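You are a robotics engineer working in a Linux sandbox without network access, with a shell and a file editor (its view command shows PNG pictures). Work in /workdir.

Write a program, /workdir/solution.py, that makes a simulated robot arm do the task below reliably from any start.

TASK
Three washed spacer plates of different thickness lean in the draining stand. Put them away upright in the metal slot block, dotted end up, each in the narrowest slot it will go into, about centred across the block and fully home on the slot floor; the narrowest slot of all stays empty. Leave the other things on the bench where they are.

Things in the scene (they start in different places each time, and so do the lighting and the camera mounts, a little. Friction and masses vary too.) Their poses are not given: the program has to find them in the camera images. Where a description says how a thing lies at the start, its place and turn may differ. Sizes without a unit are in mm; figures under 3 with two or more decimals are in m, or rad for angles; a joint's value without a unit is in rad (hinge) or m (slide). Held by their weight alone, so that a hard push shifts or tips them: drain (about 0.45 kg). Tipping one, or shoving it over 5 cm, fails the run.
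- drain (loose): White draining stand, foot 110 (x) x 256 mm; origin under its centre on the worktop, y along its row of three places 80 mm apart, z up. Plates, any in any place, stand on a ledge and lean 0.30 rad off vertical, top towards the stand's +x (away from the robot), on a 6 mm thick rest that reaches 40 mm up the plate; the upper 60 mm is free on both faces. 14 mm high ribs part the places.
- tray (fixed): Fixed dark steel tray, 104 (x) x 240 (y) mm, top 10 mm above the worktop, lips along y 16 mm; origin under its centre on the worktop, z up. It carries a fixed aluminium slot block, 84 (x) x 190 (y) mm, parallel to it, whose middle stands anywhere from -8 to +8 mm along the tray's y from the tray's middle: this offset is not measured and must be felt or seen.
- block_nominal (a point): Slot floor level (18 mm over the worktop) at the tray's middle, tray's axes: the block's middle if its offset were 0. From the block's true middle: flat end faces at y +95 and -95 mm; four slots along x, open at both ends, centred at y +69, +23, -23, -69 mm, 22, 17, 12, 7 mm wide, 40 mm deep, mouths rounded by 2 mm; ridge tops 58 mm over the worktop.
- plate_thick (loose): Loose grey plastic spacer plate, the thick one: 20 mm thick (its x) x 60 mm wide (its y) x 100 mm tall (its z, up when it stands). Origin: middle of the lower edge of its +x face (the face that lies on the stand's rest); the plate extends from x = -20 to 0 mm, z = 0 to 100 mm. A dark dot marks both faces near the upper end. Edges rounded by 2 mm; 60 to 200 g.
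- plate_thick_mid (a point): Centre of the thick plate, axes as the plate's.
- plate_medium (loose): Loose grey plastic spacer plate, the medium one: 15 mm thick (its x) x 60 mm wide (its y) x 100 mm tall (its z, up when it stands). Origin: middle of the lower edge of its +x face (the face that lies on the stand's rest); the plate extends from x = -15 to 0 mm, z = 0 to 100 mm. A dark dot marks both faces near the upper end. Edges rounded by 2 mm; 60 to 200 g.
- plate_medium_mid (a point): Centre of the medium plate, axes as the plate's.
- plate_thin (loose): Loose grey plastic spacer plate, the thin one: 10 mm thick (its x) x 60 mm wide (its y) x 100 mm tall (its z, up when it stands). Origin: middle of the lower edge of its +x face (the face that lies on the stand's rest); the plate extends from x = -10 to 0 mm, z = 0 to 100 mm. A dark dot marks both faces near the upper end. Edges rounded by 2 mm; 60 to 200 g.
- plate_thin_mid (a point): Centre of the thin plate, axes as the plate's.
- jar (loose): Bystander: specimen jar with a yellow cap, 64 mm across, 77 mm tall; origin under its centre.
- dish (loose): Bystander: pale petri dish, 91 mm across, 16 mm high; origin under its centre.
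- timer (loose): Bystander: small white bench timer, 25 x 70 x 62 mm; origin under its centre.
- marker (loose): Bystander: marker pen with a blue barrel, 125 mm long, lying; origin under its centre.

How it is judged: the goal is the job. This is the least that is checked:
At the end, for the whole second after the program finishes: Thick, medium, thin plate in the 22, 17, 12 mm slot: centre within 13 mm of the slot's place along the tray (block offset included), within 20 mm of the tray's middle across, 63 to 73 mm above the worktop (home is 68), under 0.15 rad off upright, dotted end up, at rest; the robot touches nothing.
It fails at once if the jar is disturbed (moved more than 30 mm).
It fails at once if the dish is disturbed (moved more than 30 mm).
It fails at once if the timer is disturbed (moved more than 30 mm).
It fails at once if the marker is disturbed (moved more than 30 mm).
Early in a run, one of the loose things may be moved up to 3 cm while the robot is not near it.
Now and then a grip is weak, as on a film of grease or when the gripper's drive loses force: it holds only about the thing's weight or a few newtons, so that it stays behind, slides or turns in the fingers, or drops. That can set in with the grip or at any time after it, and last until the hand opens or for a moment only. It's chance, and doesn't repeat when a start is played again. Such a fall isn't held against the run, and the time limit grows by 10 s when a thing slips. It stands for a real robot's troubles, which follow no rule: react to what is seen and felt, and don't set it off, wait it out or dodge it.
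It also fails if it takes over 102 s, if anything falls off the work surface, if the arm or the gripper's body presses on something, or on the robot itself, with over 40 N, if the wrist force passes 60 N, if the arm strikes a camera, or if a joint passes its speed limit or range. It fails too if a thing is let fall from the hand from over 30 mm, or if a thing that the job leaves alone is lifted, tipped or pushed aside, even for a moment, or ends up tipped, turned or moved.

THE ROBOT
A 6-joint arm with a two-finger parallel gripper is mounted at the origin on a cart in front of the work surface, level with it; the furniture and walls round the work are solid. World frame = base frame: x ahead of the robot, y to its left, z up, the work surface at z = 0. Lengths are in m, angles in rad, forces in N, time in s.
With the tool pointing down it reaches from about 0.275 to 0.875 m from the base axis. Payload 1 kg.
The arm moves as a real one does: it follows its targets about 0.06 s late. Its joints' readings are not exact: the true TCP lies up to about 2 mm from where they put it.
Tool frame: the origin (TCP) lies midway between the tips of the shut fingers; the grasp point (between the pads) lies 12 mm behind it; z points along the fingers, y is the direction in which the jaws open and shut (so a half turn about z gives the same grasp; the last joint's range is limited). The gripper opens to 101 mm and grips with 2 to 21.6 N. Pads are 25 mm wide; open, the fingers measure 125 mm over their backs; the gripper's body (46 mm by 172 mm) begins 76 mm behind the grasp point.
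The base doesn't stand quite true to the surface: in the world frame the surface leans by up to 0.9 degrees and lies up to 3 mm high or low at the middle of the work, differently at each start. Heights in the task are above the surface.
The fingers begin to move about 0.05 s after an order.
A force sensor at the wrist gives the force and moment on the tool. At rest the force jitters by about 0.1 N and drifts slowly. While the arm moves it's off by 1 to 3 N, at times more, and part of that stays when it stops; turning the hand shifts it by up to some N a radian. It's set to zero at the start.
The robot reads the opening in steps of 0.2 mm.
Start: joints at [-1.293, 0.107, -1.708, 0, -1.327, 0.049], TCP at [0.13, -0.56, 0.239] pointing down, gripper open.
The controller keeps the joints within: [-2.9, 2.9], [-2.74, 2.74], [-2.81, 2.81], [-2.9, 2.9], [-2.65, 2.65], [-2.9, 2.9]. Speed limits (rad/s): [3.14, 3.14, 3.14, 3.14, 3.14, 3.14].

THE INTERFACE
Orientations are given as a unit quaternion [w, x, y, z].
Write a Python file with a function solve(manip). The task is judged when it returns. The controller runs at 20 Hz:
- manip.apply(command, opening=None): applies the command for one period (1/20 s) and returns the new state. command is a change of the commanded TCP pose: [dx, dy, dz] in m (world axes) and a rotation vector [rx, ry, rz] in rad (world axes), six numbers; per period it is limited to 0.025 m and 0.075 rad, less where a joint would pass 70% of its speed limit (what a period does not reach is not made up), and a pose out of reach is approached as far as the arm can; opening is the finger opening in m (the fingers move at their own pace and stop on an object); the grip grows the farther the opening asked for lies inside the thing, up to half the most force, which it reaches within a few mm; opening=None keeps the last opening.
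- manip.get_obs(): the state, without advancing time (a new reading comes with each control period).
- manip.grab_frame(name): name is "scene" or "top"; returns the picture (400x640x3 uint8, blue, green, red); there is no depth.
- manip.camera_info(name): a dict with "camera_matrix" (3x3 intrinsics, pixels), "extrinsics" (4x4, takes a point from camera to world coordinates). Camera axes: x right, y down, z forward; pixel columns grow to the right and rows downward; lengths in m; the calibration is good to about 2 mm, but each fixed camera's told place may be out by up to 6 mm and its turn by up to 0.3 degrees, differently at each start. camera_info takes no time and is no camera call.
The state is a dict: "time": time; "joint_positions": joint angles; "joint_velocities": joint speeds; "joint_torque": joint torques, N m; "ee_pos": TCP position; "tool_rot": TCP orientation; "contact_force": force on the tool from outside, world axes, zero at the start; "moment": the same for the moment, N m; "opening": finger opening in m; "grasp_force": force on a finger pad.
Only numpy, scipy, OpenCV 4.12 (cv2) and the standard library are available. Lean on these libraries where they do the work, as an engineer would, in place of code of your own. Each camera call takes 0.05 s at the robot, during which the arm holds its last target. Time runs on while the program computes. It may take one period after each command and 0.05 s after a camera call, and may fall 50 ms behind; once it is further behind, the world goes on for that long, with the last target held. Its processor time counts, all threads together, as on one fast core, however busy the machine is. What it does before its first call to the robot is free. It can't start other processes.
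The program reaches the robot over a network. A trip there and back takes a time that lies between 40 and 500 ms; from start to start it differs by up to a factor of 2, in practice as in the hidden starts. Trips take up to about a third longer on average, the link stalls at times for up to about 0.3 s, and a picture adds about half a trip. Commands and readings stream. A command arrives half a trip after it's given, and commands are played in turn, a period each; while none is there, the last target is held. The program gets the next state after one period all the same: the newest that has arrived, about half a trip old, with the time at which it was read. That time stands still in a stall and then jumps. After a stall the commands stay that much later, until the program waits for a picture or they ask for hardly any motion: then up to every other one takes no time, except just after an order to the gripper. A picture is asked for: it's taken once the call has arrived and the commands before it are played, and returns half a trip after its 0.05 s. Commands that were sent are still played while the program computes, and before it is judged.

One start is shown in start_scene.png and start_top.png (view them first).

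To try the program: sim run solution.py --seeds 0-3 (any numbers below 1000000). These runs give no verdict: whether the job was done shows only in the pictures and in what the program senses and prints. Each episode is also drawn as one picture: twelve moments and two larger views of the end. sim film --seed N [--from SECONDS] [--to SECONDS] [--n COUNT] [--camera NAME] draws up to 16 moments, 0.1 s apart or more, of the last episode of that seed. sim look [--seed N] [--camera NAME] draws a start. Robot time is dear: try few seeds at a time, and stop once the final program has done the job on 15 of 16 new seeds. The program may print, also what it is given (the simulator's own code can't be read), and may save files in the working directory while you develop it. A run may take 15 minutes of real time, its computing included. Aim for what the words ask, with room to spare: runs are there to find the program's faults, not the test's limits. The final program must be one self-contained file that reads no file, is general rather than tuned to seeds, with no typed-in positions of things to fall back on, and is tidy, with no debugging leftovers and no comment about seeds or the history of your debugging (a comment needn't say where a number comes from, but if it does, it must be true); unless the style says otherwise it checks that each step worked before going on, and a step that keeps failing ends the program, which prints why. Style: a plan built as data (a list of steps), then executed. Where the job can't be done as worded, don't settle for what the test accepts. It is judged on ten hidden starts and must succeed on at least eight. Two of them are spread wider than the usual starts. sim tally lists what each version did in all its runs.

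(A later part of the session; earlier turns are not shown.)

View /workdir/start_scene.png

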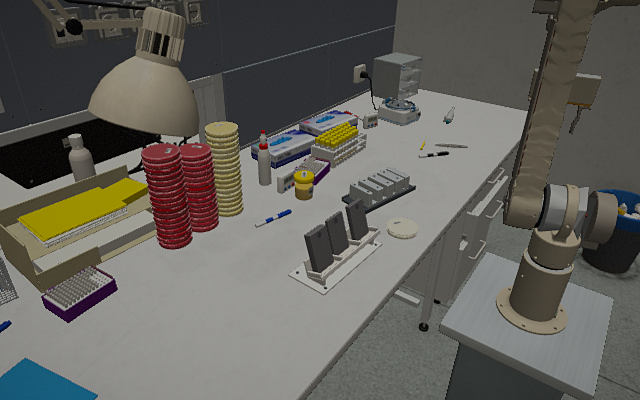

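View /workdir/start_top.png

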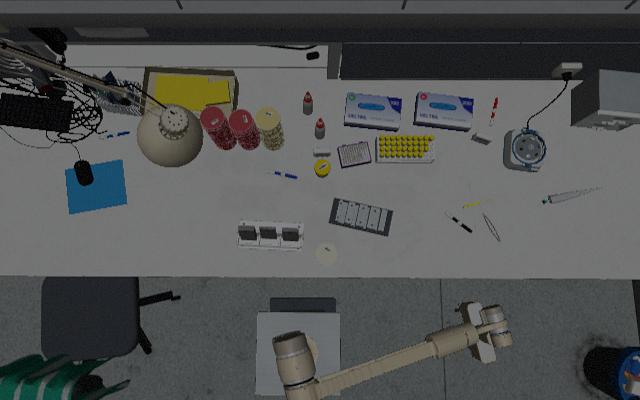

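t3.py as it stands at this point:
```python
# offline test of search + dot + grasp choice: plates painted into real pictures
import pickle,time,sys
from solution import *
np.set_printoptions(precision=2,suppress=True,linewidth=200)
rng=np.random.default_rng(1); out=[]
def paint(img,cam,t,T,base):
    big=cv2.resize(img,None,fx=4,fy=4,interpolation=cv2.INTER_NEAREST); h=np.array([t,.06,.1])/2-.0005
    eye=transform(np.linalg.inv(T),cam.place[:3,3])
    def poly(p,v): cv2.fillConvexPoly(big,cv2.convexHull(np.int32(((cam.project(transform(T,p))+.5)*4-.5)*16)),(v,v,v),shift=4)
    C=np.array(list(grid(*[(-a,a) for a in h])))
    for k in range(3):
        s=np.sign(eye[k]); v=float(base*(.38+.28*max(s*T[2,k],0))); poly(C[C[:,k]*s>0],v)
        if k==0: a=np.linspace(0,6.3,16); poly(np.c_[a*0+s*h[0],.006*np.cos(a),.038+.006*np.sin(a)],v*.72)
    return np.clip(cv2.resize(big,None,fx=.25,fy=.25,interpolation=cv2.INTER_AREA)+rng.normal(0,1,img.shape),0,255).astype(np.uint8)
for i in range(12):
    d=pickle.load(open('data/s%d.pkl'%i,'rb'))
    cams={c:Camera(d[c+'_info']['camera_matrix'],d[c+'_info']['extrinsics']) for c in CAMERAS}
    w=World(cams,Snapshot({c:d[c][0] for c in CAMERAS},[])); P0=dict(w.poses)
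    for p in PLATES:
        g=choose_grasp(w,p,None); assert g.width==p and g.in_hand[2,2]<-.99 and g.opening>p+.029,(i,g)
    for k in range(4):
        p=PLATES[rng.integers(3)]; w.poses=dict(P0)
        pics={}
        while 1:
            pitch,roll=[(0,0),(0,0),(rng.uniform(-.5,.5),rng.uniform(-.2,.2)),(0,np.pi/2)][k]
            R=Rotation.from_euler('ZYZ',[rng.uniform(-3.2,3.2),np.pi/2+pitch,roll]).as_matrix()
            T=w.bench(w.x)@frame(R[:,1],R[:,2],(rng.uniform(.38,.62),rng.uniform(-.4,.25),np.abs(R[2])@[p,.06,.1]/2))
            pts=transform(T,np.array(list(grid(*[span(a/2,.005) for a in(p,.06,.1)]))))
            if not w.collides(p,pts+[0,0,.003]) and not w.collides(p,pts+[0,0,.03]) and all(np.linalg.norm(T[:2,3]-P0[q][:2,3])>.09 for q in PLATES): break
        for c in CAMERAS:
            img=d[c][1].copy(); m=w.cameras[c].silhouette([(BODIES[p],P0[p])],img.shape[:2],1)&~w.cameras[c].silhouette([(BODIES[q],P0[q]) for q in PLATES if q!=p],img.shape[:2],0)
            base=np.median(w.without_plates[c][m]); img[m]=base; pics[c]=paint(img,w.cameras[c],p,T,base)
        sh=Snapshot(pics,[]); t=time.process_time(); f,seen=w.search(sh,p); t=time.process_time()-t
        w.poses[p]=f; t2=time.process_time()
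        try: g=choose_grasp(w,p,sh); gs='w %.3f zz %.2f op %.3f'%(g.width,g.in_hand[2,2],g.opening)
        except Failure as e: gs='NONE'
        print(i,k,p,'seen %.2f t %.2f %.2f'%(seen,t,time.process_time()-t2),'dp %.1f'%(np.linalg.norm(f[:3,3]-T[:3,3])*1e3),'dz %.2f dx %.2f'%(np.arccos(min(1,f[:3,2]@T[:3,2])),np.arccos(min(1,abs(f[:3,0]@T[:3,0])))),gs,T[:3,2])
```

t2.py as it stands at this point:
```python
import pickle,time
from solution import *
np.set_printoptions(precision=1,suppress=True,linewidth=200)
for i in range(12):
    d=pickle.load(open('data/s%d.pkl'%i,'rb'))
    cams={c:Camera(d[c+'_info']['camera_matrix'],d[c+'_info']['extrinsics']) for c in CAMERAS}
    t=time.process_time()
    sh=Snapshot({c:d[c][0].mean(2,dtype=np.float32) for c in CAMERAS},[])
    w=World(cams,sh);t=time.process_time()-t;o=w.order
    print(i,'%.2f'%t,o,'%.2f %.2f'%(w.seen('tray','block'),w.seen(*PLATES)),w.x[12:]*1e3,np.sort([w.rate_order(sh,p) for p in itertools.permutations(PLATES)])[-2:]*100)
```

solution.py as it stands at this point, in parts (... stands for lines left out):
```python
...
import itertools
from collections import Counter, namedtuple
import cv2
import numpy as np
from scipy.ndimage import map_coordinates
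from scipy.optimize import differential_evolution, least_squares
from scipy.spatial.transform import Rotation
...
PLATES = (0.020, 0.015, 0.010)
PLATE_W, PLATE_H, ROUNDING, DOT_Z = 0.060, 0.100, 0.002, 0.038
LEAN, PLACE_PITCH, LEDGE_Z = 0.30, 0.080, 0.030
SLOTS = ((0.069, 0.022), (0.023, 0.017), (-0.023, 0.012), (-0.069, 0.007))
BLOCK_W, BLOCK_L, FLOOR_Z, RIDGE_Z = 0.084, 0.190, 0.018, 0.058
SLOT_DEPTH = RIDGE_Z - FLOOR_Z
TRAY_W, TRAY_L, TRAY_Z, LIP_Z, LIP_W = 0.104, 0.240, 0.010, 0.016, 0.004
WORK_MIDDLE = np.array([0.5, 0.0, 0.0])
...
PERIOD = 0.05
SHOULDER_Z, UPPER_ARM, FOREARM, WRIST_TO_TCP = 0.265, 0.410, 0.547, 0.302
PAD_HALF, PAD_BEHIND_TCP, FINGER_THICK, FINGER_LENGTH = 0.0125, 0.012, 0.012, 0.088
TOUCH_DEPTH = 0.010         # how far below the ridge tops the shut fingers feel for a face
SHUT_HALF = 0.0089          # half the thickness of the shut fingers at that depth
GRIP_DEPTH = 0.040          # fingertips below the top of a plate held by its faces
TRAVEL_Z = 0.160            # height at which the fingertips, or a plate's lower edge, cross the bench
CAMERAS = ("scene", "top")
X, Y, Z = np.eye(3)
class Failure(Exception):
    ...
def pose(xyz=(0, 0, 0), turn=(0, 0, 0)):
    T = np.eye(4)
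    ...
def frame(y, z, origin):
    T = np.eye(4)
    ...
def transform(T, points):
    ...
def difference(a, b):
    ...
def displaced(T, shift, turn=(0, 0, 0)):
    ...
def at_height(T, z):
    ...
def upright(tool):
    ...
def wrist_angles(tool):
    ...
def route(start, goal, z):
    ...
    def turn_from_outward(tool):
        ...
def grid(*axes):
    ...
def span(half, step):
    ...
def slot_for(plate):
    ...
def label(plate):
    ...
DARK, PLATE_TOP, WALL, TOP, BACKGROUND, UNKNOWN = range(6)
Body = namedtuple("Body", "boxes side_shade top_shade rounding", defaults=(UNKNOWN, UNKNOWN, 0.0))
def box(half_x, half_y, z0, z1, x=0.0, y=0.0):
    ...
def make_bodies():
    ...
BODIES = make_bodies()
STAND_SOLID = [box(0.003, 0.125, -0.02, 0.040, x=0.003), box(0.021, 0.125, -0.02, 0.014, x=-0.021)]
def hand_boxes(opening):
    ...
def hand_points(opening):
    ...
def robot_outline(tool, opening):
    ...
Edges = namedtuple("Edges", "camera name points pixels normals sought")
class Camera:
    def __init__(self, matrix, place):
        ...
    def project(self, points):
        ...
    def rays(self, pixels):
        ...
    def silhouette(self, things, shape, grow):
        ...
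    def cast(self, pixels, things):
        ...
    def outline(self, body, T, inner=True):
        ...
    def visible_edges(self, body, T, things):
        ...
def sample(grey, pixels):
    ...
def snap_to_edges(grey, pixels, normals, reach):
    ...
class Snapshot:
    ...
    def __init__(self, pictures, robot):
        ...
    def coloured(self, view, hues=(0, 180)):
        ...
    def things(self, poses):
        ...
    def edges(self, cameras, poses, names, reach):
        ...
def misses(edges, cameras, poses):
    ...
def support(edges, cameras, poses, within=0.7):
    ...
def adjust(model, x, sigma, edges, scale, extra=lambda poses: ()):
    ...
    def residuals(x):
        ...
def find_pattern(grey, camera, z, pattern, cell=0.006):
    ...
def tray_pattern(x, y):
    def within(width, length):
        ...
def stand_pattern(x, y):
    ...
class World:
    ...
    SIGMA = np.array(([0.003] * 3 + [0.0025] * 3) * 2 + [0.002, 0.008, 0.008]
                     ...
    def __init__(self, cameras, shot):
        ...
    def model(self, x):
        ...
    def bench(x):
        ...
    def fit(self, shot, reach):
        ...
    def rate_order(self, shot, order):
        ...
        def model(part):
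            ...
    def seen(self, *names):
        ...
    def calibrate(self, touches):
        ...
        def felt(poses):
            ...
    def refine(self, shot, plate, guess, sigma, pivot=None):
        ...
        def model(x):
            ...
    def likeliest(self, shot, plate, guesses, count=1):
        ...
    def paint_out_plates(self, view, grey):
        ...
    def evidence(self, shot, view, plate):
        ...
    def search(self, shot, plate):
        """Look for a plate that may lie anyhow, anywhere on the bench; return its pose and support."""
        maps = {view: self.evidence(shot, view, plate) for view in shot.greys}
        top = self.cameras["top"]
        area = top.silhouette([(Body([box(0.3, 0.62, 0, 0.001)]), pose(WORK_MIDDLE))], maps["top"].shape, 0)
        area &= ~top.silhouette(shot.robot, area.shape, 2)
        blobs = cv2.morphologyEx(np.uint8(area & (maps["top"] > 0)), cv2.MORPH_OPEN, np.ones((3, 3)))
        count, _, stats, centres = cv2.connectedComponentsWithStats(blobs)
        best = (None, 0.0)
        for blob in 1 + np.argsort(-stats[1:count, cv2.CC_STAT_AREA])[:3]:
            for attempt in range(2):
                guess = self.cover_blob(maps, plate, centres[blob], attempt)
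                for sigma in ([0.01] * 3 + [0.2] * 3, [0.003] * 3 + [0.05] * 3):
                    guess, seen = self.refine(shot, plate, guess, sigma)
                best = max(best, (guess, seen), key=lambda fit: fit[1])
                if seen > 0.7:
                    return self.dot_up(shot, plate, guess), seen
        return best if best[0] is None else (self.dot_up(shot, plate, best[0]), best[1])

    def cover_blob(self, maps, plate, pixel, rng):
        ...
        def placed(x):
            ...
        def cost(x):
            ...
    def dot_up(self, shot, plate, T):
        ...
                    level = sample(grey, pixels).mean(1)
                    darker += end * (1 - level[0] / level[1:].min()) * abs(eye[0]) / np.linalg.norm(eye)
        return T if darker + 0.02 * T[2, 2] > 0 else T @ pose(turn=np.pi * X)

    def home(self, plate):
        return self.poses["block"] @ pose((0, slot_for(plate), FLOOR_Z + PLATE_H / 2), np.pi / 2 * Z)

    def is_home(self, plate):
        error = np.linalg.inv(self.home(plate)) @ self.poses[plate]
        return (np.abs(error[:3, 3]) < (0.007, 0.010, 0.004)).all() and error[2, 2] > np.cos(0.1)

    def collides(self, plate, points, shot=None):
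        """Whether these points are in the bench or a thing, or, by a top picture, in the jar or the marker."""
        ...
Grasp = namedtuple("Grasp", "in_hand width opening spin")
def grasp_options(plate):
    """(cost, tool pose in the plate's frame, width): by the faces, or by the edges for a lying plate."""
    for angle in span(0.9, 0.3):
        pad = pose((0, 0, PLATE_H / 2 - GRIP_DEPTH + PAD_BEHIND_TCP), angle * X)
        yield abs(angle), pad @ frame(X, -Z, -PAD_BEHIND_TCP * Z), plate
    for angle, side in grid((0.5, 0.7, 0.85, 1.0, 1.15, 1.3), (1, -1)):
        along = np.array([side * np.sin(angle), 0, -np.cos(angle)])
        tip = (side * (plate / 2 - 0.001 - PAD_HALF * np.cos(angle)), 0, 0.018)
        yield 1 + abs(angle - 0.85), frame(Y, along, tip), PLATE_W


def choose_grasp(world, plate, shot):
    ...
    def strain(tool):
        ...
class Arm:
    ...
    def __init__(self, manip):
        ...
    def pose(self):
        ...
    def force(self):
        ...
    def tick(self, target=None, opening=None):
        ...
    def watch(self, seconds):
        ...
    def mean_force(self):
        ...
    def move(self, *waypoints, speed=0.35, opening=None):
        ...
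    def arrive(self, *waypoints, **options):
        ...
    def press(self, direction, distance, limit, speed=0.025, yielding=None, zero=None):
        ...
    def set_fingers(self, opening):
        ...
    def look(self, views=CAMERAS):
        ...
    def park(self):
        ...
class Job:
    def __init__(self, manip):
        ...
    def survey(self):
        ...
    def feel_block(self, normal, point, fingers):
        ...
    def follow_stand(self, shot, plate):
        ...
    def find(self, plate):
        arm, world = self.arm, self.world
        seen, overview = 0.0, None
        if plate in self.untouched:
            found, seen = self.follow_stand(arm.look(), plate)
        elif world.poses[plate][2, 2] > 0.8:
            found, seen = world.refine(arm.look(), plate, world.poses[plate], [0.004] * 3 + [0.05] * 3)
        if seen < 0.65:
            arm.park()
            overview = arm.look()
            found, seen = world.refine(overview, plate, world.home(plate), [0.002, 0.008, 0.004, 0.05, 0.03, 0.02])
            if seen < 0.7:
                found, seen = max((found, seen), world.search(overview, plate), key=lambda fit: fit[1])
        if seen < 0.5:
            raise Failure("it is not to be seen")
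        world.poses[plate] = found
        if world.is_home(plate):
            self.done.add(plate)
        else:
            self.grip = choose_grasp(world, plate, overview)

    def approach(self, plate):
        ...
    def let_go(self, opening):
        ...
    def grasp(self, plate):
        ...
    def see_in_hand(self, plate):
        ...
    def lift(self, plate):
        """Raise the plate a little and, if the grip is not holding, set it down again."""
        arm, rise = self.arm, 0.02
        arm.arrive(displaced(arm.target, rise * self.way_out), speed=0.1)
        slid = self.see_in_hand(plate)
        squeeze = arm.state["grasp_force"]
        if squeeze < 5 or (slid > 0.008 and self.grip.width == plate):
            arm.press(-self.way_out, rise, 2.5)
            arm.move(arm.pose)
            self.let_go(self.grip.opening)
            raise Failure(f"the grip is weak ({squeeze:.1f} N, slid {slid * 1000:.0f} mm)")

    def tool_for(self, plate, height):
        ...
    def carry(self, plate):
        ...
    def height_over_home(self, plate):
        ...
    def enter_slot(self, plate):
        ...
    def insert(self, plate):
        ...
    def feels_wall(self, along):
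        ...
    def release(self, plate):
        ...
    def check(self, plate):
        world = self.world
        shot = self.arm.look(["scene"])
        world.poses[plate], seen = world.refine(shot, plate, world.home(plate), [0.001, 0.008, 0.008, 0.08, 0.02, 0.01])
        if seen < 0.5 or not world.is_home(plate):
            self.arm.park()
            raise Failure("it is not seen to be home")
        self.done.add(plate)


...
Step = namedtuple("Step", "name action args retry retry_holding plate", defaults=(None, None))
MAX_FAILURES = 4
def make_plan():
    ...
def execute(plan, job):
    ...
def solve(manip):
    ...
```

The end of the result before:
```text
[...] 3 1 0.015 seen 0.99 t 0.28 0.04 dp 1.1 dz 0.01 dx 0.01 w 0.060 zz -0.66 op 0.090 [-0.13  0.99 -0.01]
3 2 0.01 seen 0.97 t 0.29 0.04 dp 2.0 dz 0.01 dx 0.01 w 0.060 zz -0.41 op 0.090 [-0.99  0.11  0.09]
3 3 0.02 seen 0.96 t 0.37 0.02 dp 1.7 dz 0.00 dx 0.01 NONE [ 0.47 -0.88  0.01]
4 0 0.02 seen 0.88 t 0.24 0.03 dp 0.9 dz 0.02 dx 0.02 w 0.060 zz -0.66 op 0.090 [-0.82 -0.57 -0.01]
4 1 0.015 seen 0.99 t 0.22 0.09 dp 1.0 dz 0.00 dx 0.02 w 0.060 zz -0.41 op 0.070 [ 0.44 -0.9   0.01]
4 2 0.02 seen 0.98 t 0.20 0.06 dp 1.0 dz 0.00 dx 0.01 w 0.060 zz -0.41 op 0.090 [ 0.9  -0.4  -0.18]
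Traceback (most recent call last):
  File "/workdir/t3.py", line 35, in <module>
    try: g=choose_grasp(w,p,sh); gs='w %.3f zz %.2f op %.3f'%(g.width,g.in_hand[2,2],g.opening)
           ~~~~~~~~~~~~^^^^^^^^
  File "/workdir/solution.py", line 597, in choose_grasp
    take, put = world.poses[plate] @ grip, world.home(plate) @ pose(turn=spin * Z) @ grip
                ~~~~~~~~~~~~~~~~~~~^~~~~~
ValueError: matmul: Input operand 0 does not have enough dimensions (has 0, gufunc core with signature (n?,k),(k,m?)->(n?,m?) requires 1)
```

```bash
cd /workdir; python3 - <<'E'
exec(open('ed.py').read())
rep("cv2.MORPH_OPEN, np.ones((3, 3)))","cv2.MORPH_OPEN, np.ones((2, 2)))")
rep("for angle in span(0.9, 0.3):","for angle in span(1.2, 0.2):")
rep('''        arm, rise = self.arm, 0.02
        arm.arrive(displaced(arm.target, rise * self.way_out), speed=0.1)
        slid = self.see_in_hand(plate)
        squeeze = arm.state["grasp_force"]
        if squeeze < 5 or (slid > 0.008 and self.grip.width == plate):
''','''        arm, rise = self.arm, 0.02
        in_view = self.grip.width == plate and not self.world.over_block(plate)
        if in_view:
            self.see_in_hand(plate)
        arm.arrive(displaced(arm.target, rise * self.way_out), speed=0.1)
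        slid = self.see_in_hand(plate) if in_view else 0.0
        squeeze = arm.state["grasp_force"]
        if squeeze < 5 or slid > 0.005:
''')
rep('''    def is_home(self''','''    def over_block(self, plate):
        x, y, _ = transform(np.linalg.inv(self.poses["block"]), self.poses[plate][:3, 3])
        return abs(x) < TRAY_W / 2 and abs(y) < BLOCK_L / 2

    def is_home(self''')
rep('''        if seen < 0.5 or not world.is_home(plate):
            self.arm.park()
''','''        if seen < 0.5 or not world.is_home(plate):
''')
rep('''        elif world.poses[plate][2, 2] > 0.8:
''','''        elif not world.over_block(plate):
''')
save()
E
sed -i "s/sh=Snapshot({c:d\[c\]\[0\].mean(2,dtype=np.float32)/sh=Snapshot({c:d[c][0]/" t2.py
python3 - <<'E'
s=open('/workdir/t3.py').read()
s=s.replace("        w.poses[p]=f;","        if f is None: print('lost');continue\n        w.poses[p]=f;").replace("gs='NONE'","gs='NONE %s %s'%(T[:3,3],w.poses['block'][:3,3])")
open('/workdir/t3.py','w').write(s)
E
export OMP_NUM_THREADS=1;  python3 t2.py > o3 2>&1 & python3 t3.py > o4 2>&1; wait; cat o3 o4; wc -l solution.py
```

```text
0 2.09 (0.01, 0.02, 0.015) 0.94 0.90 [ -0.9   5.9  -2.8  -1.  -11.3 -39.1   5.7  -0.5  -5.   -4.7  -0.2  -4.3   3.1   1.2] [54.2 71.2]
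1 1.81 (0.02, 0.015, 0.01) 0.80 0.94 [ -1.    5.2  -0.7   5.4  -9.2 -44.6   4.5   4.2  -8.7  62.3  -0.3   2.   -2.1   0.1] [51.2 74.4]
2 2.24 (0.015, 0.02, 0.01) 0.94 0.89 [-2.4  7.2 -8.1  0.8 -2.3  2.3  2.4  2.2 -2.4 22.6 -0.3 -0.8  2.8 -2.1] [53.1 68.2]
3 1.98 (0.01, 0.02, 0.015) 0.91 0.96 [ -0.3  -7.5  -1.    6.2  -8.6 -13.5   7.2   5.7  -4.4   0.8   0.2  -0.7   0.8  -0.1] [52.2 69.8]
4 1.89 (0.02, 0.01, 0.015) 0.84 0.91 [ -1.9   0.4 -12.8   5.1  -0.9 -18.3  -1.6   5.    3.2  -2.2  -0.6   0.4  -1.    0.6] [49.  74.1]
5 2.07 (0.015, 0.01, 0.02) 0.83 0.92 [ -0.9   6.5  -4.8   4.   -9.   -1.    3.    4.2  -0.3 -25.   -0.2   2.3  -0.7  -1.7] [54.7 75.5]
6 2.35 (0.015, 0.02, 0.01) 0.90 0.96 [-0.4 -0.6  0.7 11.2  3.7 -7.2 -6.3  8.6  0.3  3.9 -0.   2.3 -3.2  0.9] [56.1 78.3]
7 2.18 (0.02, 0.01, 0.015) 0.92 0.95 [-1.  12.2 -9.4 -1.6 -1.3 10.2 -2.7 -0.1  3.6 -9.2  0.2 -4.3  1.5  2.8] [50.3 75.1]
8 2.02 (0.015, 0.02, 0.01) 0.91 0.95 [-0.5 -5.9 -3.7  9.1 -4.7  9.9 -3.2  6.2 -4.3  9.4  0.2 -2.8 -0.7  3.5] [56.4 76.2]
9 2.40 (0.015, 0.02, 0.01) 0.90 0.89 [ -1.5  -2.8  -0.6  -0.3  -4.4 -14.6  -0.   -0.5  -0.8  21.6  -0.4   0.6  -2.6   2. ] [52.  69.6]
10 2.25 (0.01, 0.02, 0.015) 0.94 0.90 [ -0.4   4.   -0.9   2.4  -8.9  18.    6.    2.3  -5.8 -28.5  -0.    0.1  -3.7   3.6] [54.7 73.8]
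11 2.17 (0.01, 0.015, 0.02) 0.92 0.91 [ -2.   -9.1  -7.2   5.2  -5.4 -34.   -0.3  10.6  -4.1 -37.3   0.1  -2.5   1.2   1.3] [47.3 63.6]
0 0 0.015 seen 1.00 t 0.20 0.04 dp 1.5 dz 0.00 dx 0.01 w 0.060 zz -0.27 op 0.090 [-0.96  0.27 -0.  ]
0 1 0.015 seen 0.99 t 0.25 0.04 dp 0.9 dz 0.01 dx 0.01 w 0.060 zz -0.66 op 0.090 [0.31 0.95 0.01]
0 2 0.015 seen 0.98 t 0.21 0.14 dp 0.8 dz 0.00 dx 0.00 NONE [ 0.59 -0.16  0.02] [0.47 0.2  0.  ] [ 0.87 -0.4  -0.27]
0 3 0.015 seen 0.91 t 0.27 0.02 dp 0.8 dz 0.01 dx 0.02 NONE [ 0.57 -0.11  0.03] [0.47 0.2  0.  ] [ 1.   -0.03  0.  ]
1 0 0.02 seen 0.95 t 0.21 0.05 dp 1.5 dz 0.01 dx 0.03 w 0.060 zz -0.54 op 0.090 [-0.85  0.53  0.  ]
1 1 0.01 seen 0.99 t 0.31 0.06 dp 1.3 dz 0.01 dx 0.01 w 0.060 zz -0.66 op 0.090 [-0.1   1.    0.01]
1 2 0.02 seen 0.93 t 0.30 0.05 dp 1.0 dz 0.00 dx 0.00 w 0.060 zz -0.54 op 0.090 [-0.08 -0.96 -0.27]
1 3 0.015 seen 0.97 t 0.48 0.03 dp 0.7 dz 0.00 dx 0.02 NONE [ 0.44 -0.33  0.03] [ 0.54 -0.23 -0.  ] [ 0.62 -0.78 -0.  ]
2 0 0.01 seen 0.96 t 0.24 0.04 dp 0.4 dz 0.01 dx 0.01 w 0.060 zz -0.41 op 0.090 [-1.    0.06 -0.01]
2 1 0.01 seen 0.95 t 0.26 0.17 dp 0.9 dz 0.02 dx 0.02 NONE [ 0.44 -0.11  0.  ] [ 0.46  0.1  -0.  ] [-0.79 -0.62 -0.01]
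2 2 0.015 seen 0.99 t 0.23 0.04 dp 0.6 dz 0.01 dx 0.01 w 0.060 zz -0.41 op 0.090 [-0.99  0.05  0.12]
2 3 0.015 seen 0.94 t 0.31 0.03 dp 0.6 dz 0.01 dx 0.01 w 0.015 zz -0.70 op 0.045 [-0.61  0.79  0.  ]
3 0 0.02 seen 0.94 t 0.23 0.04 dp 1.5 dz 0.00 dx 0.00 w 0.060 zz -0.66 op 0.090 [ 0.3  -0.96  0.01]
3 1 0.015 seen 0.99 t 0.23 0.04 dp 1.1 dz 0.01 dx 0.01 w 0.060 zz -0.66 op 0.090 [-0.13  0.99 -0.01]
3 2 0.01 seen 0.97 t 0.24 0.04 dp 1.8 dz 0.01 dx 0.01 w 0.060 zz -0.41 op 0.090 [-0.99  0.11  0.09]
3 3 0.02 seen 0.96 t 0.71 0.05 dp 1.2 dz 0.00 dx 0.00 NONE [ 0.38 -0.16  0.03] [ 0.49  0.17 -0.  ] [ 0.47 -0.88  0.01]
4 0 0.02 seen 0.87 t 0.21 0.04 dp 0.9 dz 0.02 dx 0.02 w 0.060 zz -0.66 op 0.090 [-0.82 -0.57 -0.01]
4 1 0.015 seen 0.99 t 0.22 0.13 dp 1.0 dz 0.00 dx 0.03 w 0.060 zz -0.41 op 0.070 [ 0.44 -0.9   0.01]
4 2 0.02 seen 0.98 t 0.21 0.07 dp 1.0 dz 0.00 dx 0.01 w 0.060 zz -0.41 op 0.090 [ 0.9  -0.4  -0.18]
4 3 0.01 seen 0.99 t 0.34 0.04 dp 0.6 dz 0.01 dx 0.01 w 0.010 zz -0.36 op 0.040 [-0.68  0.73 -0.01]
5 0 0.02 seen 0.99 t 0.21 0.04 dp 2.0 dz 0.01 dx 0.01 w 0.060 zz -0.27 op 0.090 [-0.74  0.67  0.  ]
5 1 0.01 seen 0.83 t 0.20 0.04 dp 0.4 dz 0.00 dx 0.01 w 0.060 zz -0.66 op 0.090 [ 0.77 -0.64 -0.  ]
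5 2 0.02 seen 0.98 t 0.24 0.03 dp 0.7 dz 0.02 dx 0.01 w 0.060 zz -0.41 op 0.090 [ 0.4  -0.82 -0.41]
5 3 0.02 seen 0.96 t 0.33 0.02 dp 1.3 dz 0.01 dx 0.01 NONE [ 0.45 -0.11  0.03] [ 0.5  -0.32 -0.  ] [ 0.99 -0.17  0.  ]
6 0 0.015 seen 0.98 t 0.25 0.08 dp 1.6 dz 0.00 dx 0.02 w 0.060 zz -0.41 op 0.090 [ 0.43 -0.9   0.  ]
6 1 0.01 seen 0.98 t 0.23 0.04 dp 1.1 dz 0.02 dx 0.02 w 0.060 zz -0.27 op 0.090 [-0.95 -0.31  0.  ]
6 2 0.015 seen 1.00 t 0.20 0.04 dp 1.9 dz 0.00 dx 0.00 w 0.060 zz -0.66 op 0.090 [0.79 0.62 0.07]
6 3 0.015 seen 0.94 t 0.28 0.02 dp 0.8 dz 0.01 dx 0.01 NONE [0.4  0.06 0.03] [ 0.57  0.14 -0.  ] [ 0.89  0.46 -0.  ]
7 0 0.015 seen 0.93 t 0.46 0.09 dp 0.5 dz 0.01 dx 0.01 w 0.060 zz -0.76 op 0.070 [0.27 0.96 0.01]
7 1 0.02 seen 0.94 t 0.30 0.05 dp 1.7 dz 0.01 dx 0.01 w 0.060 zz -0.41 op 0.090 [-0.96 -0.29 -0.01]
7 2 0.02 seen 0.96 t 0.36 0.05 dp 0.2 dz 0.00 dx 0.00 w 0.060 zz -0.27 op 0.090 [ 0.93  0.17 -0.33]
7 3 0.01 seen 0.98 t 0.38 0.04 dp 1.4 dz 0.01 dx 0.01 w 0.010 zz -0.54 op 0.040 [-0.78  0.63  0.  ]
8 0 0.015 seen 0.84 t 0.24 0.04 dp 0.7 dz 0.01 dx 0.01 w 0.060 zz -0.41 op 0.090 [ 0.81  0.58 -0.  ]
8 1 0.01 seen 0.99 t 0.38 0.06 dp 1.8 dz 0.01 dx 0.01 w 0.060 zz -0.41 op 0.090 [ 0.88 -0.47  0.01]
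8 2 0.02 seen 0.97 t 0.27 0.04 dp 1.7 dz 0.01 dx 0.01 w 0.060 zz -0.66 op 0.090 [-0.15 -0.99 -0.07]
8 3 0.02 seen 0.99 t 0.31 0.04 dp 0.2 dz 0.00 dx 0.00 w 0.020 zz -0.70 op 0.050 [ 0.85 -0.53  0.01]
9 0 0.01 seen 0.99 t 0.23 0.04 dp 1.7 dz 0.00 dx 0.01 w 0.060 zz -0.66 op 0.090 [-0.1  -0.99  0.  ]
9 1 0.015 seen 0.99 t 0.24 0.07 dp 1.0 dz 0.01 dx 0.01 w 0.060 zz -0.41 op 0.090 [ 0.85  0.52 -0.  ]
9 2 0.02 seen 0.94 t 0.23 0.04 dp 1.4 dz 0.01 dx 0.01 w 0.060 zz -0.54 op 0.090 [-0.06  0.98 -0.21]
9 3 0.02 seen 0.98 t 0.34 0.04 dp 0.4 dz 0.00 dx 0.02 w 0.020 zz -0.70 op 0.050 [ 0.71  0.71 -0.  ]
10 0 0.02 seen 0.95 t 0.23 0.07 dp 2.1 dz 0.01 dx 0.01 w 0.060 zz -0.41 op 0.090 [ 0.93 -0.38 -0.  ]
10 1 0.02 seen 0.98 t 0.23 0.04 dp 1.3 dz 0.02 dx 0.02 w 0.060 zz -0.66 op 0.090 [-0.9  -0.44 -0.  ]
10 2 0.01 seen 0.92 t 0.23 0.16 dp 2.2 dz 0.01 dx 0.01 NONE [ 0.46 -0.17  0.02] [0.48 0.15 0.  ] [-0.12 -0.98 -0.18]
10 3 0.02 seen 1.00 t 0.28 0.04 dp 0.4 dz 0.00 dx 0.01 w 0.020 zz -0.70 op 0.050 [0.11 0.99 0.  ]
11 0 0.01 seen 0.96 t 0.20 0.09 dp 1.3 dz 0.00 dx 0.02 w 0.060 zz -0.41 op 0.090 [ 0.47 -0.88  0.01]
11 1 0.02 seen 0.99 t 0.28 0.05 dp 1.0 dz 0.00 dx 0.00 w 0.060 zz -0.66 op 0.090 [-0.43 -0.9   0.01]
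11 2 0.015 seen 1.00 t 0.36 0.05 dp 1.4 dz 0.01 dx 0.01 w 0.060 zz -0.66 op 0.090 [0.36 0.9  0.23]
11 3 0.015 seen 0.93 t 0.31 0.03 dp 1.7 dz 0.01 dx 0.02 w 0.015 zz -0.70 op 0.045 [1.   0.05 0.01]
1004 solution.py
```

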